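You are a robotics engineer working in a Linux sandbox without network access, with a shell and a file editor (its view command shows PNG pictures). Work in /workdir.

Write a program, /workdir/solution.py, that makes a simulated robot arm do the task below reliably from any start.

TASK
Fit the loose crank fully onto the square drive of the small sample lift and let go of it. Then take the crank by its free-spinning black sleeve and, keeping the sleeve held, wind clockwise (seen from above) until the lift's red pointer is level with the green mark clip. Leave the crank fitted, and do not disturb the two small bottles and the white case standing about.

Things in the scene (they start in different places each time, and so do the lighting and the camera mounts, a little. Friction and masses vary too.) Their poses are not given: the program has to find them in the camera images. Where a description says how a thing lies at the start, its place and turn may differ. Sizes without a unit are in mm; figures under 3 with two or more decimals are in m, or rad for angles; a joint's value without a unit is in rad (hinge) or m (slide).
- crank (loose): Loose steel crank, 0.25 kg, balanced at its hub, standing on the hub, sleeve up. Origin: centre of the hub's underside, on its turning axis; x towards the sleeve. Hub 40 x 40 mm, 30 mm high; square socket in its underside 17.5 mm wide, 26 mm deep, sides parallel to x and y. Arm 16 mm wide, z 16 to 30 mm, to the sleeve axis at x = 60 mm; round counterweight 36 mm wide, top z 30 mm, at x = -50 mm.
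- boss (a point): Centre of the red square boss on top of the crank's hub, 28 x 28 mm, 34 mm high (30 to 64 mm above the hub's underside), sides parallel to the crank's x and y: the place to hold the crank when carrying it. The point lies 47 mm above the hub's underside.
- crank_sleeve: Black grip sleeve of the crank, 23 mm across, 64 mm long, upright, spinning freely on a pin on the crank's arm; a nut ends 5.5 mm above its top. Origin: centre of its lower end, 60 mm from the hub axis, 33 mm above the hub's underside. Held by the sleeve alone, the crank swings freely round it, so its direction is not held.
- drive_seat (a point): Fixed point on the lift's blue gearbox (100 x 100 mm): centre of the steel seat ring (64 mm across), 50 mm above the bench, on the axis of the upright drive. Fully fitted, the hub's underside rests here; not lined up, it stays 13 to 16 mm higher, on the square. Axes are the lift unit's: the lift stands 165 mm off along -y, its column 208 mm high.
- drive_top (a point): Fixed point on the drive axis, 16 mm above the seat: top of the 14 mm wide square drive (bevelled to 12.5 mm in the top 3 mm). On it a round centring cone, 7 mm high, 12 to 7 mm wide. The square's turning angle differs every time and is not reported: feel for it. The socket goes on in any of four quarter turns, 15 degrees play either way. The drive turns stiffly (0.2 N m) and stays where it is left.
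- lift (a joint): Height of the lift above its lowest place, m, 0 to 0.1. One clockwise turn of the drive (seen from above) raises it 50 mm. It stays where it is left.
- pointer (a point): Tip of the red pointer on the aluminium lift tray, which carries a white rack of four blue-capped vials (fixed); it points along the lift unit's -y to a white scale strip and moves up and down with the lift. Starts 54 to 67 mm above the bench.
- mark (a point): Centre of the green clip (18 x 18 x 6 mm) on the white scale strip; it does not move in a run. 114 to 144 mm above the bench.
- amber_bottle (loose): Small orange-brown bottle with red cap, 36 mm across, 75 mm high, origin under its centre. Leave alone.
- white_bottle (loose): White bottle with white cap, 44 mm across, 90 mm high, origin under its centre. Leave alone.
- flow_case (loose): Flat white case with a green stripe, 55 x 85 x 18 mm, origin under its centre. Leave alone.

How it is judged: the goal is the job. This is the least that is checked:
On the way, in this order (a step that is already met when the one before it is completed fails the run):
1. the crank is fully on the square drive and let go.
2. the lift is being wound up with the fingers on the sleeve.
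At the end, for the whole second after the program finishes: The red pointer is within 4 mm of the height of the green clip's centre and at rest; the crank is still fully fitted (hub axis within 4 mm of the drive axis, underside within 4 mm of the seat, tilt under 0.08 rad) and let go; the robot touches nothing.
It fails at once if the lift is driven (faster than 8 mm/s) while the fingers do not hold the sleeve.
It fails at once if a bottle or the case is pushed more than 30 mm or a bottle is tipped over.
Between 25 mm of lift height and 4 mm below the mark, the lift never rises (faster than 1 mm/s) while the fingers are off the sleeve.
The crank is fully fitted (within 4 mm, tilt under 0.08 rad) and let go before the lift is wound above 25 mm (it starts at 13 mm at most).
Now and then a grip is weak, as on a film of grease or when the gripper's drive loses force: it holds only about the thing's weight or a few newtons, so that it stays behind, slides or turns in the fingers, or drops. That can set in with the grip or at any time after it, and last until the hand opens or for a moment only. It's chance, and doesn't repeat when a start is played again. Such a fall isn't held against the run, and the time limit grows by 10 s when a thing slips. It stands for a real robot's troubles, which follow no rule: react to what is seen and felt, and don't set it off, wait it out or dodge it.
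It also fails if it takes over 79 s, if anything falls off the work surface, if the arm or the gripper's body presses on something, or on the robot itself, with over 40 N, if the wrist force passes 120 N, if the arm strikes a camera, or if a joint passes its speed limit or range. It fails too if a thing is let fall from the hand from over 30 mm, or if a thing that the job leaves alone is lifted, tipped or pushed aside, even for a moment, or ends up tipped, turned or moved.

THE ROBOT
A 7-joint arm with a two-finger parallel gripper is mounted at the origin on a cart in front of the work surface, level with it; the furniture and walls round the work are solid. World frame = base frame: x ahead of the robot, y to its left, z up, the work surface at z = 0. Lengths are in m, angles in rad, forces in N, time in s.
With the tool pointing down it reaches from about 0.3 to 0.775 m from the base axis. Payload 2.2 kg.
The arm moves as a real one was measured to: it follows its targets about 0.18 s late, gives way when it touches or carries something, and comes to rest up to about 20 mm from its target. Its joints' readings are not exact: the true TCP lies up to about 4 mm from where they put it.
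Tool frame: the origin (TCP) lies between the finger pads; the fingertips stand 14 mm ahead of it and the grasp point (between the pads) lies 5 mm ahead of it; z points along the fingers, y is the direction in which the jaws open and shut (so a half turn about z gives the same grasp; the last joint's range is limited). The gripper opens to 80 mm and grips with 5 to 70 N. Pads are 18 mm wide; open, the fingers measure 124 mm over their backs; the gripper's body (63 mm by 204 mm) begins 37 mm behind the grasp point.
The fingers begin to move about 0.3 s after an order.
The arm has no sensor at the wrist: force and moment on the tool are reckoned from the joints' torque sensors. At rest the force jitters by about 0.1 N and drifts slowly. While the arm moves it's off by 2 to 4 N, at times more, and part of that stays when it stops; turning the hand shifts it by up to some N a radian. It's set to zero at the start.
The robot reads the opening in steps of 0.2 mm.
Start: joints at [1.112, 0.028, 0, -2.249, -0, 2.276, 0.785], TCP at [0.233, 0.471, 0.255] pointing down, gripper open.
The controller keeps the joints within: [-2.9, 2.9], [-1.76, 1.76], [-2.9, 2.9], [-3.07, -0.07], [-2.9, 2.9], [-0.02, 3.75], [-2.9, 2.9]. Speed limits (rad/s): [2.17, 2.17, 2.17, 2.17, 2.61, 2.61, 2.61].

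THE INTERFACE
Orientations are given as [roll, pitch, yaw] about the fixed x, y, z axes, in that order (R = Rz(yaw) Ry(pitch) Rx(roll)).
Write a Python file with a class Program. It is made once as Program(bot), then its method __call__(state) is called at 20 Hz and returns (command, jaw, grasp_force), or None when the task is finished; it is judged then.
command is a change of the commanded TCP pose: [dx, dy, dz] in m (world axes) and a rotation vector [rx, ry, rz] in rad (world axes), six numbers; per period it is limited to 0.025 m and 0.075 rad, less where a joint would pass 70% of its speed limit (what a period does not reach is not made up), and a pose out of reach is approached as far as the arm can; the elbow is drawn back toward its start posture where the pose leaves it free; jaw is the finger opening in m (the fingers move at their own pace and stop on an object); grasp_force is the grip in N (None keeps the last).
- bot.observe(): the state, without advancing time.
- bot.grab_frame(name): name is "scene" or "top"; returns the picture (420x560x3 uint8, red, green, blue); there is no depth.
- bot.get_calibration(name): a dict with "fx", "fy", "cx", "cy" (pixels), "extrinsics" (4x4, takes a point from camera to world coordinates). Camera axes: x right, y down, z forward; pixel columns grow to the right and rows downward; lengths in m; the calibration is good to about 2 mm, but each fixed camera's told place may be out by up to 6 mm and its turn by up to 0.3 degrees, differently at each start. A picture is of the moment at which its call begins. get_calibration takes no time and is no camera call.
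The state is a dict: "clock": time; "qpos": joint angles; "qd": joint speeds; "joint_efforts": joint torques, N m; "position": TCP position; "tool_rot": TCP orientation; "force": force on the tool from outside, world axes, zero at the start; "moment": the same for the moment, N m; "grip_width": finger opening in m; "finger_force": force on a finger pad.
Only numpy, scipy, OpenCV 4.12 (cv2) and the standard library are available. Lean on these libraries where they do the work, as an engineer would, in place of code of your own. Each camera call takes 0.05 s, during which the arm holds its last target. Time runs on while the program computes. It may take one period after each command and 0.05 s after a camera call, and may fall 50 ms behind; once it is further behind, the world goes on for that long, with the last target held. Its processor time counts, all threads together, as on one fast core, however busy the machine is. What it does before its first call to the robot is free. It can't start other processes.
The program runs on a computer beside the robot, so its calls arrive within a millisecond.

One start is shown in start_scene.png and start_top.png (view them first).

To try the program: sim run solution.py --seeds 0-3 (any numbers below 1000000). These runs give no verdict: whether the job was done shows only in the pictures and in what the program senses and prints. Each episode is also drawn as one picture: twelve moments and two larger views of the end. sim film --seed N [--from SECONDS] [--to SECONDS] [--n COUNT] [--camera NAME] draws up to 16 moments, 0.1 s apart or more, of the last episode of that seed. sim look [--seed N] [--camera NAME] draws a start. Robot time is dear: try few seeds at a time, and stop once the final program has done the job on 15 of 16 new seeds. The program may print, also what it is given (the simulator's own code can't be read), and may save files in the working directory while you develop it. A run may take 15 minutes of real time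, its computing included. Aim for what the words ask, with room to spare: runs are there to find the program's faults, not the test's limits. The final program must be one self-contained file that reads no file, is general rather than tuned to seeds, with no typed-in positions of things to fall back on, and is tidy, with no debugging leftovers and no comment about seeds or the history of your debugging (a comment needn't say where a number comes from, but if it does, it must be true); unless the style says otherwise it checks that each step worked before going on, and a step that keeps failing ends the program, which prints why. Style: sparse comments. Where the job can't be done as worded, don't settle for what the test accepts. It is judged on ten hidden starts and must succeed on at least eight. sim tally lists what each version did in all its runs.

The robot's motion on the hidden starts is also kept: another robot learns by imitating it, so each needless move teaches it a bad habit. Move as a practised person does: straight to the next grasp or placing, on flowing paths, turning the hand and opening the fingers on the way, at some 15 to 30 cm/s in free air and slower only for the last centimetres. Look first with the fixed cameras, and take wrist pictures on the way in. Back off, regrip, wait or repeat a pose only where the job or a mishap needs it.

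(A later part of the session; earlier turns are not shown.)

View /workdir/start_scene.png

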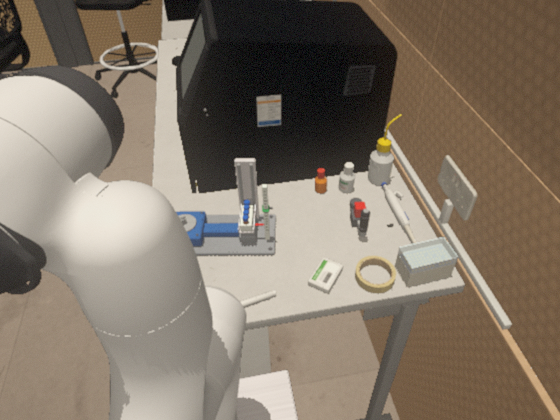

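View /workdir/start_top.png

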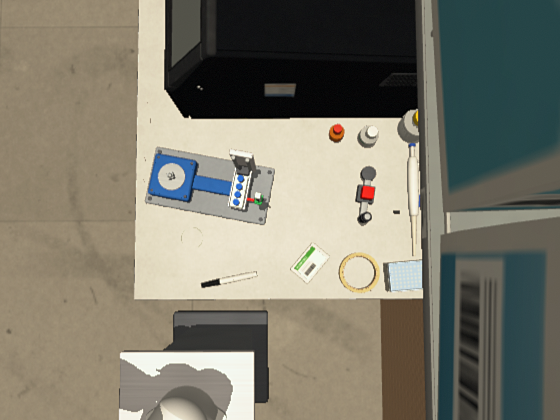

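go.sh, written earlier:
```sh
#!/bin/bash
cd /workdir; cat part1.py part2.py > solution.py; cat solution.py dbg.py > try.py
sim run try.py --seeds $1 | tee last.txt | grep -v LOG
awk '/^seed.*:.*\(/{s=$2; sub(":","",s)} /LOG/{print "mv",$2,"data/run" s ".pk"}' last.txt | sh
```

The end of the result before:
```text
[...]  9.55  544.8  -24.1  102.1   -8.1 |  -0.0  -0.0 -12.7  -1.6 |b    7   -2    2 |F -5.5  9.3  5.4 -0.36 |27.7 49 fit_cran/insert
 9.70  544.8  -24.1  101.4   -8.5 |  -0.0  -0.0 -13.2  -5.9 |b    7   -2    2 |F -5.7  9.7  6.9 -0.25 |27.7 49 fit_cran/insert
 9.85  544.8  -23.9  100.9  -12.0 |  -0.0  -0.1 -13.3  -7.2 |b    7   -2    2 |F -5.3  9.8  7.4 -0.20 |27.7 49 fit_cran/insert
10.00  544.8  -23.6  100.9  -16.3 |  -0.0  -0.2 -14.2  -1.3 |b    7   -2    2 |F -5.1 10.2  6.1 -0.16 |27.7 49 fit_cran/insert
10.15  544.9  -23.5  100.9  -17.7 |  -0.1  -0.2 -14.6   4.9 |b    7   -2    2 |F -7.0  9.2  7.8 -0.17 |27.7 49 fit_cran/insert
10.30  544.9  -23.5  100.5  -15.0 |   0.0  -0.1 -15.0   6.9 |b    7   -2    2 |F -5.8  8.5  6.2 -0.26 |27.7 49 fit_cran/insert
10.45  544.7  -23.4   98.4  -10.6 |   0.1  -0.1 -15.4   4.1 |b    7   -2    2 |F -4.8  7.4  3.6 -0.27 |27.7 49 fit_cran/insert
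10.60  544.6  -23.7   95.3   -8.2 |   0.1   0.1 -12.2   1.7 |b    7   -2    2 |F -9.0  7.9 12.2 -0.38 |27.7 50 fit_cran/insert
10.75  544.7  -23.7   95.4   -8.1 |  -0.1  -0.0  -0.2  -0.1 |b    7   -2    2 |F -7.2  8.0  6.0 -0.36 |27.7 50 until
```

```bash
cd /workdir; cat part1.py; cat part2.py
```

```bash
cd /workdir; cat dbg.py go.sh summ.py show.py; sim tally; ls
```

```text
"""Fit the crank on the sample lift and wind the lift up to the green mark.

Places are in the world as the top camera sees it. A hand pose is
[x, y, z, yaw] of the grasp point, with the fingers pointing down.
"""
import cv2
import numpy as np
from scipy import ndimage
from scipy.spatial.transform import Rotation

SEAT_Z = 0.050
CONE_TIP_Z = 0.073
BOSS_Z = 0.047
LOWEST_GRIP = 0.039                     # grasp point with the fingertips on the hub
CRANK_RADIUS = 0.060
SLEEVE_GRIP_Z = 0.130
RISE_PER_RAD = 0.050 / (2 * np.pi)
SCALE_X, SCALE_Y = -0.020, -0.215       # scale strip in the lift's frame
VIALS_X = -0.0067                       # middle of the row of vials in that frame
CAP_HEIGHT, CAP_RADIUS = 0.287, 0.033   # dark wrist cap, above the grasp point
CAP_ASIDE = 0.004                       # along the axis of joint 6
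BOSS_OPENING, SLEEVE_OPENING = 0.048, 0.046
BOSS_WIDTHS, SLEEVE_WIDTHS = (0.025, 0.0395), (0.020, 0.025)
GRIP_FORCE, FULL_FORCE = 50.0, 70.0
PERIOD, FINE_STEP, LAG = 0.05, 0.01, 0.22
INNER_REACH = 0.335
LINKS = [(0, 0.333, 0), (0, 0, -1), (0, 0.316, 1), (0.0825, 0, 1), (-0.0825, 0.384, -1), (0, 0, 1), (0.088, 0, 1)]
STICTION = np.array([0.003, 0.007, 0.003, 0.007, 0.010, 0.010, 0.018])   # rad a joint trails its target by
CRANK_SAG = 0.004
SEARCH_TURN, SEARCH_SPEED = 1.15, 0.55
PRESS_FORCE = 9.0
BACKLASH = 0.55
WINDING_SPEED, WINDING_LEAD = 2.0, 0.15
MAP_STEP = 0.002
MAP_X, MAP_Y = np.arange(0.2, 0.8, MAP_STEP), np.arange(-0.62, 0.26, MAP_STEP)

# Parts of the lift unit in its own frame: x range, y range, top.
LIFT_PARTS = [(-0.050, 0.050, -0.050, 0.050, 0.050), (-0.010, 0.010, -0.010, 0.010, CONE_TIP_Z),
              (-0.066, 0.066, -0.237, 0.066, 0.010), (-0.017, 0.017, -0.150, 0.000, 0.032),
              (0.043, 0.065, -0.190, -0.140, 0.208), (-0.029, -0.011, -0.228, -0.206, 0.208),
              (-0.046, 0.048, -0.186, -0.144, 0.112)]
RAISED_RACK = (-0.041, 0.048, -0.180, -0.150, 0.195)


class Failure(Exception):
    pass


def rot_z(angle):
    c, s = np.cos(angle), np.sin(angle)
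    return np.array([[c, -s, 0], [s, c, 0], [0, 0, 1.0]])


def wrap(angle, span=2 * np.pi):
    return (angle + span / 2) % span - span / 2


def smoothstep(u):
    u = np.clip(u, 0, 1)
    return u * u * (3 - 2 * u)


def circle(radius, n=32):
    a = np.arange(n) * 2 * np.pi / n
    return radius * np.stack([np.cos(a), np.sin(a), 0 * a], axis=1)


def grid(xs, ys, zs):
    return np.stack(np.meshgrid(xs, ys, zs, indexing="ij"), axis=-1).reshape(-1, 3)


def placed(points, origin, yaw):
    """Points (n, 3) turned by each yaw and moved to each origin."""
    c, s = np.cos(yaw)[..., None], np.sin(yaw)[..., None]
    x, y, z = points.T
    return np.stack([c * x - s * y, s * x + c * y, z + 0 * c], axis=-1) + np.asarray(origin)[..., None, :]


# ---------------------------------------------------------------- seeing

class Camera:
    def __init__(self, calibration):
        pose = np.asarray(calibration["extrinsics"])
        self.rot, self.origin = pose[:3, :3], pose[:3, 3]
        self.focal = np.array([calibration["fx"], calibration["fy"]])
        self.centre = np.array([calibration["cx"], calibration["cy"]])

    def project(self, points):
        p = (np.asarray(points) - self.origin) @ self.rot
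        return p[..., :2] / p[..., 2:] * self.focal + self.centre

    def on_plane(self, pixels, level, normal=(0, 0, 1)):
        uv = (np.asarray(pixels, float) - self.centre) / self.focal
        rays = np.concatenate([uv, np.ones_like(uv[..., :1])], axis=-1) @ self.rot.T
        return self.origin + rays * ((level - self.origin @ normal) / (rays @ normal))[..., None]

    def sample(self, plane, points):
        uv = self.project(points)
        return ndimage.map_coordinates(plane, [uv[..., 1], uv[..., 0]], order=1, mode="nearest")


def channels(image):
    return cv2.split(image.astype(np.float32))


def blobs(mask, least, most=np.inf):
    n, labels, stats, centres = cv2.connectedComponentsWithStats(mask.astype(np.uint8))
    return [(centres[i], labels == i) for i in range(1, n) if least <= stats[i, cv2.CC_STAT_AREA] <= most]


def pixels_of(mask):
    return np.argwhere(mask)[:, ::-1]


def fit_disc(camera, plane, centre, radius, reach):
    """Centre and edge contrast of the level disc near `centre` that is darker than its surround."""
    inner, outer = circle(radius - 0.002, 48), circle(radius + 0.002, 48)
    for span, n in ((reach, 13), (reach / 5, 7), (reach / 15, 7)):
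        steps = np.linspace(-span, span, n)
        tries = centre + grid(steps, steps, [0])
        contrast = (camera.sample(plane, tries[:, None] + outer)
                    - camera.sample(plane, tries[:, None] + inner)).mean(axis=1)
        centre = tries[contrast.argmax()]
    return centre, contrast.max()


def find_lift(camera, image):
    """Foot of the drive axis and yaw of the lift unit."""
    r, g, b = channels(image)
    blueness = (b - r) / (b + r + 20)
    blue = (blueness > 0.14) & (b > g + 6)
    for centre, hole in blobs(~blue, 350, 800):
        seat = camera.on_plane(centre, SEAT_Z)
        if camera.sample(blue.astype(np.float32), seat + circle(0.041)).mean() > 0.8:
            break
    else:
        raise Failure("the lift's seat ring is not in sight")
    foot = fit_disc(camera, b - r, seat, 0.032, 0.003)[0] * [1, 1, 0]
    duct = grid(np.linspace(-0.016, 0.016, 9), np.linspace(-0.135, -0.075, 7), [0.03])
    yaws = np.arange(-np.pi, np.pi, 0.02)
    yaw = yaws[camera.sample(blueness, placed(duct, foot, yaws)).mean(axis=1).argmax()]
    caps = (camera.on_plane(pixels_of(blue), 0.10) - foot) @ rot_z(yaw)
    caps = caps[(abs(caps[:, 0]) < 0.05) & (abs(caps[:, 1] + 0.165) < 0.011)]
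    if len(caps) > 60:
        yaw += (np.percentile(caps[:, 0], [8, 92]).mean() - VIALS_X) / 0.165
    return foot, yaw


def find_crank(camera, image, level=0.0):
    """Origin and yaw of the crank standing upright at height `level`, or None."""
    r, g, b = channels(image)
    grey = np.log(cv2.max(cv2.max(r, g), b) + 13)
    redness = (r - g) / (r + g + 20)
    yaws = np.arange(-np.pi, np.pi, 0.025)
    square = np.concatenate([placed(grid([1], np.linspace(-0.7, 0.7, 5), [0]), np.zeros(3), k * np.pi / 2)
                             for k in np.arange(4)])
    best, found = 0.0, None
    for centre, _ in blobs((redness > 0.28) & (g - b < 0.15 * r), 90, 260):
        origin = camera.on_plane(centre, level + BOSS_Z + 0.003) - [0, 0, BOSS_Z + 0.003]

        def mean(plane, points):
            return camera.sample(plane, placed(points, origin, yaws)).mean(axis=1)

        weight = mean(grey, circle(0.021, 16) + [-0.05, 0, 0.03]) - mean(grey, circle(0.015, 16) + [-0.05, 0, 0.03])
        nut = mean(grey, circle(0.003, 6) + [0.06, 0, 0.1025]) - mean(grey, circle(0.0105, 12) + [0.06, 0, 0.097])
        boss = mean(redness, square * 0.011 + [0, 0, 0.06]) - mean(redness, square * 0.017 + [0, 0, 0.06])
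        score = np.where((weight > 0.05) & (nut > 0.25) & (boss > 0.12), weight + nut + 2 * boss, 0)
        if score.max() > best:
            best, found = score.max(), (origin, yaws[score.argmax()])
    return found


def find_amber_bottle(camera, image):
    r, g, b = channels(image)
    return [camera.on_plane(centre, 0.040)[:2] for centre, mask in blobs((r > 1.9 * b + 10) & (r > 1.3 * g), 110, 400)
            if np.mean((g - b)[mask] > 0.15 * r[mask]) > 0.3]


def find_white_bottle(camera, image, others):
    """The likeliest places of a bright round cap on a round shoulder, apart from `others`."""
    grey = cv2.GaussianBlur(cv2.cvtColor(image, cv2.COLOR_RGB2GRAY).astype(np.float32), (0, 0), 0.6)
    gx, gy = cv2.Sobel(grey, -1, 1, 0), cv2.Sobel(grey, -1, 0, 1)
    size = cv2.magnitude(gx, gy) + 15
    gx, gy = gx / size, gy / size
    v, u = np.mgrid[-8:9, -8:9].astype(np.float32)
    distance = np.hypot(u, v) + 1e-6
    rim = np.exp(-(distance - 0.012 * camera.focal[0] / (camera.origin[2] - 0.09)) ** 2)
    rim /= rim.sum() * distance
    cap = -cv2.filter2D(gx, -1, rim * u) - cv2.filter2D(gy, -1, rim * v) - 0.5 * cv2.blur(1 - 15 / size, (3, 3))
    peaks = pixels_of((cap > 0.15) & (cap == cv2.dilate(cap, np.ones((5, 5)))))
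    places = camera.on_plane(peaks, 0.09) * [1, 1, 0]
    rims = places[:, None] + circle(0.021) + [0, 0, 0.052]
    outward = camera.project(rims) - camera.project(rims.mean(axis=1, keepdims=True))
    outward /= np.linalg.norm(outward, axis=-1, keepdims=True)
    nx, ny = camera.sample(gx, rims), camera.sample(gy, rims)
    radial, round_about = nx * outward[..., 0] + ny * outward[..., 1], ny * outward[..., 0] - nx * outward[..., 1]
    score = cap[peaks[:, 1], peaks[:, 0]] + (radial ** 2 - round_about ** 2).mean(axis=1)
    on_map = (abs(places[:, 0] - MAP_X.mean()) < np.ptp(MAP_X) / 2) & (abs(places[:, 1] - MAP_Y.mean()) < np.ptp(MAP_Y) / 2)
    score[~on_map | (others.clearance(places) < 0.015)] = 0
    return places[score > max(0.3, score.max() - 0.12), :2]


def find_wash_bottle(camera, image):
    r, g, b = channels(image)
    return [camera.on_plane(centre, 0.133)[:2] for centre, _ in blobs((b < 0.4 * g) & (g > 0.8 * r) & (g > 80), 70, 400)]


def find_machine(camera, image):
    """Map cells covered by the big black machine both at bench level and at hand height."""
    light = cv2.max(cv2.max(image[..., 0], image[..., 1]), image[..., 2])
    dark = cv2.morphologyEx(np.uint8(light < 0.45 * np.percentile(light[::4, ::4], 85)), cv2.MORPH_OPEN, np.ones((15, 15)))
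    covered = True
    for z in (0, 0.2):
        corners = camera.project(grid(MAP_X[[0, -1]], MAP_Y[[0, -1]], [z]))
        cells = grid([0, len(MAP_X) - 1], [0, len(MAP_Y) - 1], [0])[:, 1::-1]
        to_map = cv2.getPerspectiveTransform(np.float32(corners), np.float32(cells))
        covered = covered & (cv2.warpPerspective(dark, to_map, (len(MAP_Y), len(MAP_X))) > 0)
    parts = [mask for _, mask in blobs(covered, 2000)]
    if not parts:
        return np.zeros_like(covered)
    return cv2.morphologyEx(np.uint8(max(parts, key=np.sum)), cv2.MORPH_CLOSE, np.ones((41, 41))) > 0


class Gauge:
    """Reads the heights of the clip and the pointer from the scene camera."""

    def __init__(self, camera, images, foot, yaw):
        self.camera, self.foot, self.axes = camera, foot, rot_z(yaw)
        image = np.mean(images, axis=0)
        self.window = self.pixels_round_scale()
        self.face = self.on_face(self.window)
        self.mark_y, self.mark_z = self.find_mark(image)
        self.background = 0.0
        self.start_z = self.pointer_z(image, self.mark_z - 0.070, 0.030)
        if self.start_z is None:
            raise Failure("the pointer is not in sight")
        self.background = np.where(self.face[..., 1] > self.start_z + 0.009, self.redness(image).clip(0), 0)

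    def to_pixels(self, points):
        return self.camera.project(points @ self.axes.T + self.foot)

    def on_face(self, pixels):
        """Where pixels meet the upright plane through pointer and scale, as (y, z) of the lift's frame."""
        normal = self.axes[:, 0]
        points = self.camera.on_plane(pixels, self.foot @ normal + SCALE_X, normal)
        return ((points - self.foot) @ self.axes)[..., 1:]

    def pixels_round_scale(self):
        corners = self.to_pixels(grid([SCALE_X], SCALE_Y + np.array([-0.04, 0.06]), [0.02, 0.18]))
        (u0, v0), (u1, v1) = corners.min(axis=0).astype(int), corners.max(axis=0).astype(int)
        return np.stack(np.meshgrid(np.arange(u0, u1), np.arange(v0, v1)), axis=-1)

    def crop(self, image):
        return channels(image[self.window[..., 1], self.window[..., 0]])

    def redness(self, image):
        r, g, b = self.crop(image)
        return r - g - 1.5 * (g - b).clip(0)

    def find_mark(self, image):
        r, g, b = self.crop(image)
        green = g - (r + b) / 2
        green -= np.median(green)
        y, z = np.moveaxis(self.face, -1, 0)
        near = (abs(y - SCALE_Y) < 0.028) & (abs(z - 0.125) < 0.042)
        smooth = np.where(near, cv2.blur(green, (3, 3)), 0)
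        if smooth.max() < 15:
            raise Failure("the green clip is not in sight")
        peak = np.unravel_index(smooth.argmax(), smooth.shape)
        near = (abs(y - y[peak]) < 0.022) & (abs(z - z[peak]) < 0.028)
        seen = np.average(self.face[near], axis=0, weights=(green[near] - 0.15 * smooth.max()).clip(0))
        centre = np.array([SCALE_X, SCALE_Y, seen[1] + 0.004])
        return centre[1:] + seen - self.on_face(self.clip_centroid(centre))

    def clip_centroid(self, centre):
        """Centroid of the clip's picture; the strip hides its far side."""
        zoom, half = 16, 160
        middle = self.to_pixels(centre)
        canvas = np.zeros((2 * half, 2 * half), np.uint8)
        for width, zs, shade in ((0.009, [-0.003, 0.003], 4), (0.009, [0.003], 5), (0.006, [0.003, 0.05], 0)):
            corners = self.to_pixels(centre + grid([-width, width], [-width, width], zs))
            cv2.fillConvexPoly(canvas, cv2.convexHull(np.int32(np.round((corners - middle) * zoom + half))), shade)
        return middle + (np.array(ndimage.center_of_mass(canvas))[::-1] - half) / zoom

    def pointer_z(self, image, guess, reach):
        y, z = np.moveaxis(self.face, -1, 0)
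        red = self.redness(image) - self.background
        lane = abs(y - self.mark_y - 0.020) < 0.007
        smooth = np.where(lane & (abs(z - guess) < reach), cv2.blur(red, (3, 1)), 0)
        if smooth.max() < 45:
            return None
        peak = np.unravel_index(smooth.argmax(), smooth.shape)
        near = lane & (abs(z - z[peak]) < 0.011)
        weights = (red[near] - 0.2 * smooth.max()).clip(0)
        height = np.average(z[near], weights=weights)
        spread = np.sqrt(np.average((z[near] - height) ** 2, weights=weights))
        return height if spread < 0.0042 and np.count_nonzero(weights) >= 7 else None


# ---------------------------------------------------------------- planning

def body_points():
    """Points on the underside of the gripper's body, about the grasp point."""
    points = grid(np.linspace(-1, 1, 5), np.linspace(-0.102, 0.102, 25), [0.037])
    points[:, 0] *= np.interp(abs(points[:, 1]), [0.03, 0.102], [0.0315, 0.024])
    return points


def hand_points(opening):
    side = opening / 2
    tips = grid([-0.009, 0.009], [-side - 0.010, -side, side, side + 0.010], [-0.009])
    backs = grid([-0.011, 0.011], [-side - 0.022, side + 0.022], [0.012])
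    return np.concatenate([body_points(), tips, backs, circle(0.048, 16) + [0, 0, 0.11]])


def crank_points():
    """Points on the underside of the crank, about its origin."""
    arm = grid([-0.04, -0.03, 0.03, 0.045, 0.06, 0.072], [-0.011, 0.011], [0.016])
    weight = circle(0.018, 10) + [-0.05, 0, 0.012]
    return np.concatenate([grid([-0.02, 0, 0.02], [-0.02, 0, 0.02], [0]), arm, weight])


class Obstacles:
    """Things standing on the bench, kept as maps of the distance to their footprints, by height."""

    def __init__(self, others=None):
        self.maps = dict(others.maps) if others else {}
< truncated lines 328-640 >
...yaw = find_lift(self.top, top_image)
        crank = find_crank(self.top, top_image)
        if crank is None:
            raise Failure("the crank is not in sight")
        self.gauge = Gauge(self.scene, scene_images, self.foot, self.lift_yaw)
        self.obstacles = things = Obstacles()
        for part in LIFT_PARTS:
            things.add_box(self.foot, self.lift_yaw, part)
        things.add_mask(find_machine(self.top, top_image), 0.6)
        for place in find_wash_bottle(self.scene, scene_images[0]):
            things.add_post(place, 0.040, 0.208)
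        for place in find_amber_bottle(self.top, top_image):
            things.add_post(place, 0.019, 0.055)
            things.add_post(place, 0.011, 0.075)
        known = Obstacles(things)
        known.add_box(*crank, (-0.068, 0.072, -0.02, 0.02, 0.112))
        for place in find_white_bottle(self.top, top_image, known):
            things.add_post(place, 0.023, 0.075)
            things.add_post(place, 0.014, 0.090)
        wound = Obstacles(things)
        wound.add_box(self.foot, self.lift_yaw, RAISED_RACK)
        self.winding_yaw, room = plan_winding(wound, self.foot, crank[1])
        if room < -0.004:
            raise Failure("there is no room for the hand to wind")
        self.crank = crank

    def on_drive(self):
        return self.crank[0][2] > 0.03 and np.linalg.norm(self.crank[0][:2] - self.foot[:2]) < 0.01

    def fit_crank(self):
        yield from self.reach_boss()
        if not self.on_drive():
            yield from self.grip_boss()
            yield from self.carry()
            if (yield from self.insert()):
                return
        for _ in range(3):
            if (yield from self.feel_seating()) or (yield from self.insert()):
                return
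        raise Failure("the crank does not go onto the square")

    def reach_boss(self):
        arm, (origin, yaw) = self.arm, self.crank
        self.left_at = None
        grasp = plan_grasp(self.obstacles, origin, yaw, arm.wanted[3])
        self.in_hand = wrap(yaw - grasp[3])
        above = raised(grasp, origin[2] + 0.135)
        self.jaw = BOSS_OPENING
        path = []
        if np.linalg.norm(grasp[:2] - arm.wanted[:2]) > 0.01:
            path = list(plan_transfer(self.obstacles, hand_points(BOSS_OPENING), arm.wanted, above,
                                      [max(arm.wanted[2], above[2]), above[2]], [(0, 0)])[1:])
        near = raised(grasp, grasp[2] + 0.030)
        speeds = [0.29] * (len(path) - 1) + [0.2] * bool(path) + [0.13, 0.07]
        yield from self.follow(path + [near, grasp], speeds, 0.6, [0.3, origin[2] + 0.125] if path else [])
        yield from self.arrive([0.003, 0.003, 0.004], 1.0)
        if np.linalg.norm((arm.pose - grasp)[:3]) > 0.008:
            raise Slipped

    def read_twist(self):
        """The opening tells how far the boss is twisted between the pads."""
        twist = wrap(self.in_hand, np.pi)
        felt = np.interp(self.state["grip_width"], [0.0281, 0.0293, 0.0320, 0.0338, 0.0362], [0, 0.15, 0.27, 0.40, 0.61])
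        self.in_hand += np.clip(twist, -felt, felt) - twist

    def grip_boss(self):
        arm, origin = self.arm, self.crank[0]
        arm.stiff[:3] = 0
        yield from self.close_on(BOSS_WIDTHS)
        self.read_twist()
        self.grip_height = arm.pose[2] - origin[2]
        self.left_at = arm.pose.copy()
        arm.stiff[:] = 1
        arm.load = CRANK_SAG

    def carry(self):
        arm, height = self.arm, self.grip_height
        start = arm.wanted
        yaw = handiest_yaw(self.winding_yaw[0], self.foot, start[3], 0.8)
        yaw = np.clip(start[3], yaw - 0.3, yaw + 0.8)
        yaw += max(0, last_joint(self.foot, yaw - SEARCH_TURN) - 2.65)
        above = np.array([*self.foot[:2], CONE_TIP_Z + 0.026 + height, yaw])
        points = np.vstack([hand_points(0.028), crank_points() @ rot_z(self.in_hand).T - [0, 0, height]])
        bows = [(a, b) for a in (0, 0.07, 0.14, 0.21) for b in (0, 0.07, 0.14, 0.21)]
        path = plan_transfer(self.obstacles, points, start, above, [height + 0.045] * 2, bows)[1:]
        path = np.vstack([path, raised(above, CONE_TIP_Z + 0.004 + height)])
        speeds = np.r_[0.15, np.full(len(path) - 6, 0.24), 0.2, 0.17, 0.14, 0.12, 0.035]

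        def weak_at_lift_off():
            return self.weak and np.linalg.norm(arm.wanted[:2] - start[:2]) < 0.008

        def lined_up():
            return np.all(abs(arm.pose[:2] - self.foot[:2]) < 0.0028) and arm.wanted[2] < CONE_TIP_Z + 0.009 + height

        yield from self.follow(path, speeds, 0.55, [above[2] + 0.06, above[2]], lambda: weak_at_lift_off() or lined_up())
        if weak_at_lift_off():
            yield from self.follow([start], 0.12, 0.3)
            yield from self.until(lambda: arm.pose[2] < self.left_at[2] + 0.005, 0.8)
            raise Slipped
        yield from self.until(lined_up, 1.5)

    def start_pressing(self):
        self.arm.stiff[2] = self.resting = 0
        self.free_force = self.state["force"][2]

    def press(self):
        """Go down slowly and lean on what is met. True while the hand is stopped."""
        arm = self.arm
        force = self.state["force"][2] - self.free_force
        z = arm.wanted[2] - np.clip(0.00025 * (PRESS_FORCE - force), -0.001, 0.0018)
        if force > 4:
            z = min(z, max(arm.wanted[2], arm.pose[2] - 0.008))
        arm.wanted[2] = max(z, arm.pose[2] - 0.026)
        leaning = force > 0.7 * PRESS_FORCE or arm.pose[2] - arm.wanted[2] > 0.022
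        self.resting = self.resting + 1 if leaning and abs(arm.velocity[2]) < 0.005 else 0
        return self.resting >= 2

    def note_seated(self):
        self.axis = self.arm.pose[:2].copy()
        self.crank_angle = self.arm.pose[3] + self.in_hand
        self.goal = None
        return True

    def insert(self):
        """Press lightly and turn, back again if it binds, until the socket drops. True if it is surely seated."""
        arm = self.arm
        self.start_pressing()
        centre, first_yaw, deadline = arm.wanted[:2].copy(), arm.wanted[3], arm.clock + 10
        first_stop, level, legs, leg, turned = None, np.inf, 0, 0.0, 0.0
        while arm.clock < deadline and legs < 2:
            above = arm.pose[2] - SEAT_Z - self.grip_height
            stopped = self.press()
            if stopped and first_stop is None:
                first_stop = above
            if above < 0.012 or first_stop is not None:
                arm.stiff[:] = 0
            # The full drop also tells, should the crank have slid a little in the fingers.
            down = above < 0.0025 or (first_stop is not None and above + 0.0135 < first_stop < 0.0215)
            if down and stopped:
                self.read_twist()
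                return not self.weak and self.note_seated()
            if above < level - 0.0012:
                level, leg = above, 0.0
            if above < 0.012:
                arm.wanted[:2] += 0.2 * (arm.pose[:2] - arm.wanted[:2])
            if first_stop is not None and not down and arm.velocity[2] > -0.012:
                step = SEARCH_SPEED * PERIOD
                arm.wanted[3] += step if legs else -step
                leg, turned = leg + step, turned + step
                # Wedged deep or on the bevel, a short turn shows whether this is the right way.
                patience = (0.17 if above < 0.012 else 0.42 if above < 0.015 else SEARCH_TURN) + 0.3 * legs
                if leg > patience or arm.wanted[3] < first_yaw - SEARCH_TURN:
                    legs, leg = legs + 1, 0.0
                if above > 0.012:
                    # Stirring centres the socket; the wide stir gets it off the cone's tip.
                    radius = min(0.012 * turned, 0.008 if above > 0.020 and turned > 0.5 else 0.003)
                    arm.wanted[:2] = centre + radius * rot_z(12 * turned)[:2, 0]
            yield from self.tick()
        return False

    def feel_seating(self):
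        """Slide the loosened fingers down onto the hub to learn its height; grip anew if it is not seated."""
        arm = self.arm
        yield from self.let_go(0.031 + 0.016 * abs(wrap(self.in_hand, np.pi)))
        yield from self.until(lambda: self.state["grip_width"] < self.jaw + 0.002, 1.0)
        self.start_pressing()
        if not (yield from self.until(lambda: self.press() and self.resting >= 4, 4.0)):
            raise Slipped
        if arm.pose[2] - LOWEST_GRIP < SEAT_Z + 0.0045:
            return self.note_seated()
        arm.wanted[:3] = *self.foot[:2], arm.pose[2] + 0.002
        self.grip_height, self.left_at = LOWEST_GRIP, None
        yield from self.close_on(BOSS_WIDTHS)
        return False

    def look_for_crank(self):
        """Swing the arm aside and find the crank afresh."""
        arm = self.arm
        bearing = np.arctan2(arm.pose[1], arm.pose[0])
        for swing in (0.5, 0.85):
            place = 0.47 * rot_z(bearing + swing)[:2, 0]
            lookout = np.array([*place, 0.27, np.clip(arm.wanted[3], *(last_joint(place, 0) + np.array([-2.5, 2.5])))])
            yield from self.follow([raised(arm.wanted, 0.25), lookout], 0.27, 0.5)
            yield from self.pause(LAG)
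            image = self.bot.grab_frame("top")
            crank = find_crank(self.top, image, SEAT_Z)
            if crank is None or self.level_at(crank[0]) != SEAT_Z:
                crank = find_crank(self.top, image)
                crank = crank and find_crank(self.top, image, self.level_at(crank[0]))
            if crank is not None:
                return crank
        raise Failure("the crank is not standing upright anywhere in sight")

    def level_at(self, place):
        x, y, _ = (place - self.foot) @ rot_z(self.lift_yaw)
        return max([top for x0, x1, y0, y1, top in LIFT_PARTS if x0 < x < x1 and y0 < y < y1 and top <= SEAT_Z], default=0.0)

    def recover_crank(self):
        arm, lost_at = self.arm, self.arm.pose.copy()
        yield from self.let_go(BOSS_OPENING)
        if self.left_at is not None and np.all(abs(lost_at - self.left_at)[:3] < [0.012, 0.012, 0.050]):
            # It stayed behind, where the jaws had centred it.
            self.crank = np.r_[self.left_at[:2], self.crank[0][2]], self.left_at[3] + self.in_hand
            return
        self.crank = yield from self.look_for_crank()
        if self.on_drive():
            self.crank = np.r_[self.foot[:2], SEAT_Z + 0.016], self.crank[1]

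    def recover_sleeve(self):
        self.held_widths, self.arm.wanted = None, self.arm.pose.copy()
        yield from self.pause(LAG + 0.1)
        still_between_pads = 0.0215 < self.state["grip_width"] < 0.024
        yield from self.let_go(SLEEVE_OPENING)
        if still_between_pads:
            self.crank_angle = self.hand_angle()
            return
        self.crank = yield from self.look_for_crank()
        if not self.on_drive():
            raise Failure("the crank has come off the drive")
        self.crank_angle += wrap(self.crank[1] - self.crank_angle)

    def on_circle(self, angle):
        mean, sway, phase = self.winding_yaw
        yaw = mean + sway * np.sin(angle + phase)
        return np.array([*(self.axis + CRANK_RADIUS * rot_z(angle)[:2, 0]), SLEEVE_GRIP_Z, yaw])

    def hand_angle(self):
        x, y = self.arm.pose[:2] - self.axis
        return self.crank_angle + wrap(np.arctan2(y, x) - self.crank_angle)

    def take_sleeve(self):
        arm = self.arm
        self.winding_yaw[0] = handiest_yaw(self.winding_yaw[0], self.foot, arm.pose[3], 0.25 + self.winding_yaw[1])
        start, grasp = arm.wanted, self.on_circle(self.crank_angle)
        over = SLEEVE_GRIP_Z + 0.045
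        self.jaw = SLEEVE_OPENING
        if np.linalg.norm((grasp - start)[:3]) < 0.015:
            path = []
        elif start[2] < over:
            path = [raised(start, SLEEVE_GRIP_Z + 0.01), raised(start + 0.4 * (grasp - start), over), raised(grasp, over)]
        else:
            path = [raised(grasp, over + 0.02)]
        near = [raised(grasp, SLEEVE_GRIP_Z + 0.012)] if path else []
        yield from self.follow(path + near + [grasp], [0.17] * len(path) + [0.11] * len(near) + [0.055], 0.45)
        yield from self.arrive([0.0025, 0.0025, 0.004], 0.8)
        arm.stiff[:] = 0
        yield from self.close_on(SLEEVE_WIDTHS)
        arm.stiff[3:] = 1

    def pointer_gap(self, expected):
        """How far the pointer is below the mark, or None if it is not seen."""
        z = self.gauge.pointer_z(self.bot.grab_frame("scene"), self.gauge.mark_z - expected, 0.016)
        return None if z is None else self.gauge.mark_z - z

    def wind_to_mark(self):
        yield from self.take_sleeve()
        if self.goal is None:
            self.goal = self.crank_angle - 0.7 * BACKLASH - (self.gauge.mark_z - self.gauge.start_z) / RISE_PER_RAD
        sense = -1
        for _ in range(4):
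            yield from self.wind(sense)
            gap = self.pointer_gap((self.crank_angle - self.goal) * RISE_PER_RAD)
            print("gap", gap and round(gap*1e3,1), np.array(self.readings))
            if gap is None and len(self.readings) < 2:
                raise Failure("the pointer cannot be seen rising")
            if gap is None or abs(gap) < 0.0022:
                return
            self.goal = self.crank_angle - gap / RISE_PER_RAD - np.sign(gap) * 0.8 * BACKLASH * (sense * gap > 0)
            sense = -np.sign(gap)
        raise Failure("the pointer does not come level with the mark")

    def wind(self, sense):
        """Lead the sleeve round to the goal angle, which is corrected from pictures on the way."""
        arm = self.arm
        first = angle = self.crank_angle
        speed, looked, ended = 0.0, arm.clock, np.inf
        self.readings = []
        while arm.clock < ended + 0.3:
            self.crank_angle = self.hand_angle()
            if self.weak:
                raise Slipped
            if abs(angle - self.crank_angle) > 1.0:
                raise Failure("the crank is jammed")
            if abs(first - self.crank_angle) > 0.11 / RISE_PER_RAD:
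                raise Failure("the lift does not follow the crank")
            left = sense * (self.goal - angle) + WINDING_LEAD
            if left < 0.01:
                ended = min(ended, arm.clock)
            else:
                if abs(first - self.crank_angle) > 1.6 * BACKLASH and arm.clock > looked + 0.6:
                    looked = arm.clock
                    gap = self.pointer_gap((self.crank_angle - self.goal) * RISE_PER_RAD)
                    if gap is not None:
                        self.readings.append(round(self.crank_angle - gap / RISE_PER_RAD, 2))
                        self.goal = np.median(self.readings[-5:])
                step = min(arm.step, 2 * PERIOD)
                speed = min(speed + 3 * step, WINDING_SPEED, np.sqrt(4 * left))
                angle += sense * min(speed * step, left)
                arm.wanted = self.on_circle(angle) - [0, 0, 0.002, 0]
            yield from self.tick()
```

```text


import pickle,time,sys
_P=Program
class Rec:
    def __init__(s,bot): s.b=bot; s.pics=[]; s.last=None
    def __getattr__(s,n): return getattr(s.b,n)
    def grab_frame(s,n):
        st=s.b.observe(); im=s.b.grab_frame(n); s.pics.append((st,n,im)); return im
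class Program(_P):
    def __init__(s,bot):
        s.rec=Rec(bot); super().__init__(s.rec); s.log=[]
    def __call__(s,st):
        r=super().__call__(st)
        g=s.steps; names=[]
        while g is not None and hasattr(g,'gi_code'):
            names.append(g.gi_code.co_name); g=g.gi_yieldfrom
        s.log.append(dict(st=st,pose=s.arm.pose.copy(),want=s.arm.wanted.copy(),bias=s.arm.bias.copy(),shift=s.arm.seen_shift.copy(),ph='/'.join(n for n in names[1:] if n!='tick'),jaw=s.jaw))
        if r is None:
            s.rec.grab_frame('top'); s.rec.grab_frame('scene')
            fn='/workdir/data/r%d.pk'%time.time_ns()
            pickle.dump(dict(log=s.log,pics=s.rec.pics,top=s.bot.get_calibration('top'),scene=s.bot.get_calibration('scene'),
                info={k:v for k,v in s.__dict__.items() if isinstance(v,(float,int,np.ndarray))}),open(fn,'wb'))
            print('LOG',fn)
        return r
#!/bin/bash
cd /workdir; cat part1.py part2.py > solution.py; cat solution.py dbg.py > try.py
sim run try.py --seeds $1 | tee last.txt | grep -v LOG
awk '/^seed.*:.*\(/{s=$2; sub(":","",s)} /LOG/{print "mv",$2,"data/run" s ".pk"}' last.txt | sh
import pickle,numpy as np,sys
np.set_printoptions(precision=1,suppress=True,linewidth=220)
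for n in sys.argv[1:]:
    d=pickle.load(open(f'data/run{n}.pk','rb')); L=d['log']; I=d['info']
    ph=[];last=None
    for l in L:
        p=l['ph'].split('/'); p=p[2] if len(p)>2 else p[0]
        if p!=last: ph.append('%s@%.1f'%(p[:9],l['st']['clock'])); last=p
    print(n,' '.join(ph),'end %.1f'%L[-1]['st']['clock'])
    ff=[(l['st']['clock'],l['st']['finger_force']) for l in L if l['jaw']==0 and 0.02<l['st']['grip_width']<0.030 and 'close_on' not in l['ph']]
    w=[x for x in ff if x[1]<42]
    if w: print('   weak',w[0],w[-1],len(w),min(x[1] for x in w))
    ins=[l for l in L if 'insert' in l['ph']]
    if ins and 'axis' in I:
        W=[l for l in L if l['ph'].endswith('/wind')]
        s='   turn %.0f  top %.1f end %.1f axis-foot %s'%(np.degrees(ins[0]['pose'][3]-ins[-1]['pose'][3]),1e3*(ins[len(ins)//2]['pose'][2]-I['grip_height']),1e3*(ins[-1]['pose'][2]-I['grip_height']),1e3*(I['axis']-I['foot'][:2]))
        if len(W)>30:
            P=np.array([l['pose'] for l in W]); A=np.c_[2*P[:,:2],np.ones(len(P))]; c=np.linalg.lstsq(A,(P[:,:2]**2).sum(1),rcond=None)[0]
            F=np.array([l['st']['force'] for l in W])
            s+=' circ-foot %s r %.1f yaw %.0f z %.1f..%.1f'%(1e3*(c[:2]-I['foot'][:2]),1e3*np.sqrt(c[2]+c[:2]@c[:2]),np.degrees(P[:,3].mean()),1e3*P[:,2].min(),1e3*P[:,2].max())
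        print(s)
import pickle,numpy as np,sys
np.set_printoptions(precision=1,suppress=True,linewidth=220)
d=pickle.load(open(f'data/run{sys.argv[1]}.pk','rb')); a,b,n=float(sys.argv[2]),float(sys.argv[3]),int(sys.argv[4])
K=np.array([1e3,1e3,1e3,57.3])
f=lambda v,w=6,p=1:' '.join('%*.*f'%(w,p,x) for x in v)
for l in d['log'][::n]:
    st=l['st']
    if a<=st['clock']<=b: print('%5.2f'%st['clock'],f(l['pose']*K),'|',f((l['want']-l['pose'])[:4]*K[:4],5),'|b',f(l['bias'][:3]*1e3,4,0),'|F',f(st['force'],4),'%5.2f'%st['moment'][2],'|%4.1f %2.0f'%(st['grip_width']*1e3,st['finger_force']),'/'.join(x[:8] for x in l['ph'].split('/')[1:4]))
version 1, cap.py: 36 runs, on seeds 0-35; peak wrist force 0 N, highest fall 0 mm, largest shift of a thing to be left alone 0 mm
version 2, exp1.py: 1 runs, on seeds 1; peak wrist force 11 N, highest fall 0 mm, largest shift of a thing to be left alone 0 mm
version 3, try.py: 1 runs, on seeds 1; peak wrist force 5 N, highest fall 0 mm, largest shift of a thing to be left alone 0 mm
version 4, try.py: 1 runs, on seeds 1; peak wrist force 15 N, highest fall 0 mm, largest shift of a thing to be left alone 0 mm
version 5, try.py: 4 runs, on seeds 4,20,26,32; peak wrist force 19 N, highest fall 0 mm, largest shift of a thing to be left alone 0 mm
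version 6, try.py: 8 runs, on seeds 3,11,14,16,23,25,32,35; peak wrist force 16 N, highest fall 1 mm, largest shift of a thing to be left alone 0 mm
version 7, try.py: 8 runs, on seeds 3,5-9,25,32; peak wrist force 22 N, highest fall 0 mm, largest shift of a thing to be left alone 0 mm
version 8, try.py: 8 runs, on seeds 3,6,8,10,12-13,15,17; peak wrist force 20 N, highest fall 3 mm, largest shift of a thing to be left alone 0 mm
The program as it stands hasn't run.
a1.py
a2.py
cal.py
cap.py
data
dbg.py
exp1.py
geo.py
go.sh
ident.py
last.txt
mont.py
part1.py
part2.py
pic.py
pics
reg.py
show.py
solution.py
start_scene.png
start_top.png
summ.py
t1.py
t2.py
t3.py
tri.py
try.py
vis.py
z.py
```

```bash
cd /workdir; sed -n '318,$p' part1.py
```

```bash
cd /workdir; sed -n '1,235p' part2.py
```

```bash
cd /workdir; python3 summ.py 3 6 8 10 12 13 15 17; python3 show.py 3 3 24 2
```

```text
    arm = grid([-0.04, -0.03, 0.03, 0.045, 0.06, 0.072], [-0.011, 0.011], [0.016])
    weight = circle(0.018, 10) + [-0.05, 0, 0.012]
    return np.concatenate([grid([-0.02, 0, 0.02], [-0.02, 0, 0.02], [0]), arm, weight])


class Obstacles:
    """Things standing on the bench, kept as maps of the distance to their footprints, by height."""

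    def __init__(self, others=None):
        self.maps = dict(others.maps) if others else {}

    def add(self, distance, top):
        self.maps[top] = np.minimum(self.maps.get(top, np.inf), distance.ravel())

    @staticmethod
    def offsets(place):
        return np.float32(MAP_X - place[0])[:, None], np.float32(MAP_Y - place[1])

    def add_box(self, origin, yaw, box):
        x0, x1, y0, y1, top = box
        u, v = self.offsets(origin)
        c, s = float(np.cos(yaw)), float(np.sin(yaw))
        dx = abs(c * u + s * v - (x0 + x1) / 2) - (x1 - x0) / 2
        dy = abs(c * v - s * u - (y0 + y1) / 2) - (y1 - y0) / 2
        self.add(cv2.magnitude(np.maximum(dx, 0), np.maximum(dy, 0)) + np.minimum(np.maximum(dx, dy), 0), top)

    def add_post(self, place, radius, top):
        u, v = self.offsets(place)
        self.add(np.sqrt(u * u + v * v) - radius, top)

    def add_mask(self, mask, top):
        inside = np.uint8(mask)
        distance = cv2.distanceTransform(1 - inside, cv2.DIST_L2, 5) - cv2.distanceTransform(inside, cv2.DIST_L2, 5)
        self.add((distance.ravel().clip(-1e3, 1e3) - 2) * MAP_STEP, top)

    @staticmethod
    def index(points):
        i = np.rint((points[..., 0] - MAP_X[0]) / MAP_STEP).astype(int).clip(0, len(MAP_X) - 1)
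        j = np.rint((points[..., 1] - MAP_Y[0]) / MAP_STEP).astype(int).clip(0, len(MAP_Y) - 1)
        return i * len(MAP_Y) + j

    def clearance(self, points):
        index = self.index(points)
        return np.min([np.maximum(m[index], points[..., 2] - top) for top, m in self.maps.items()], axis=0)

    def rise_needed(self, points, margin):
        """How far each set of points must be raised to pass over all that lies within `margin`."""
        index = self.index(points)
        tops = np.max([np.where(m[index] < margin[..., None], top, -1.0) for top, m in self.maps.items()], axis=0)
        return (tops - points[..., 2]).max(axis=-1)


def last_joint(place, yaw):
    return np.arctan2(place[1], place[0]) + np.pi / 4 - yaw


def handiest_yaw(yaw, place, near, spare):
    """The half turn of `yaw` closest to `near` that leaves the last joint `spare` of its range."""
    return min((y for y in yaw + np.pi * np.arange(-3, 4) if abs(last_joint(place, y)) < 2.8 - spare),
               key=lambda y: abs(y - near))


def plan_grasp(obstacles, origin, crank_yaw, from_yaw):
    """Hand pose on the boss. Where its body has no room, the hand grips higher or twisted, across the corners."""
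    yaw = handiest_yaw(crank_yaw, origin, from_yaw, 0.65)
    crowded = Obstacles(obstacles)
    crowded.add_post(origin + rot_z(crank_yaw)[:, 0] * CRANK_RADIUS, 0.009, origin[2] + 0.1025)
    rises, twists, _ = grid([0, 0.004, 0.008, 0.012], np.radians(np.arange(-35, 36, 5)), [0]).T
    places = origin + np.outer(BOSS_Z + rises, [0, 0, 1])
    clear = crowded.clearance(placed(hand_points(BOSS_OPENING), places, yaw + twists)).min(axis=1)
    k = (np.minimum(clear, 0.010) - 0.25 * rises - 0.002 * (twists != 0) - 0.004 * abs(twists)).argmax()
    if clear[k] < -0.002:
        raise Failure("there is no room for the hand at the crank")
    return np.array([*places[k], yaw + twists[k]])


def plan_transfer(obstacles, points, start, end, floor, bows):
    """Path between two hand poses, no lower than `floor` on the way and bowed round tall things where that pays."""
    u = np.linspace(0, 1, 41)[:, None]
    span = end - start
    across = np.array([-span[1], span[0]]) / max(np.linalg.norm(span[:2]), 1e-6)
    best = None
    for first, second in bows:
        path = start + u * span
        path[:, :2] += 3 * u * (1 - u) * ((1 - u) * first + u * second) * across
        path[:, 3:] = start[3:] + smoothstep((u - 0.1) / 0.8) * span[3:]
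        along = np.r_[0, np.cumsum(np.linalg.norm(np.diff(path[:, :2], axis=0), axis=1))]
        margin = np.minimum(0.002 + 0.4 * np.minimum(along, along[-1] - along), 0.025)
        need = obstacles.rise_needed(placed(points, path[:, :3] * [1, 1, 0], path[:, 3]), margin) + 0.018
        need = np.maximum(need, np.interp(u[:, 0], [0, 1], floor))
        need = (need - 0.9 * (abs(along[:, None] - along) - 0.015).clip(0)).max(axis=1)
        path[:, 2] = np.minimum(np.maximum.accumulate(need), np.maximum.accumulate(need[::-1])[::-1])
        path = np.vstack([start, path, end])
        cost = np.linalg.norm(np.diff(path[:, :3], axis=0), axis=1).sum() + 2 * (path[:, 2].max() + path[:, 2].mean())
        cost += 50 * max(0, INNER_REACH - path[:, 0].min()) if (first or second) else 0
        if best is None or cost < best[0]:
            best = cost, path
    return best[1]


def plan_winding(obstacles, foot, handy_yaw):
    """Hand yaw as mean + sway * sin(crank angle + phase); it sways only where room is short."""
    n = 72
    angles = np.arange(n) * 2 * np.pi / n
    crank_angles = angles[::2]
    places = foot + circle(CRANK_RADIUS, n // 2) + [0, 0, SLEEVE_GRIP_Z]
    room = obstacles.clearance(placed(body_points(), places[:, None], angles[:n // 2])).min(axis=-1)
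    options = grid(angles[:n // 2], np.radians(np.arange(0, 46, 5)), angles[::3])
    yaws = options[:, :1] + options[:, 1:2] * np.sin(crank_angles + options[:, 2:])
    clear = room[np.arange(n // 2), np.rint(yaws / angles[1]).astype(int) % (n // 2)].min(axis=1)
    score = np.minimum(clear, 0.016) + 0.3 * np.minimum(clear, 0.025) - 0.012 * options[:, 1]
    score -= 0.002 * abs(wrap(options[:, 0] - handy_yaw, np.pi))
    return options[score.argmax()], clear[score.argmax()]


def timed(path, speeds, ease, turn_speed=1.2):
    """Poses at equal short time steps along a path, with speed changes and corners eased."""
    steps = np.diff(path, axis=0)
    durations = np.maximum(np.linalg.norm(steps[:, :3], axis=1) / speeds, abs(steps[:, 3]) / turn_speed)
    knots = np.r_[0, np.cumsum(durations + 1e-6)]
    times = np.arange(-ease / 2, knots[-1] + ease / 2 + FINE_STEP, FINE_STEP)
    poses = np.stack([np.interp(times, knots, column) for column in path.T], axis=1)
    window = np.hanning(2 * int(ease / FINE_STEP / 2) + 1)
    return ndimage.convolve1d(poses, window / window.sum(), axis=0, mode="nearest")
```

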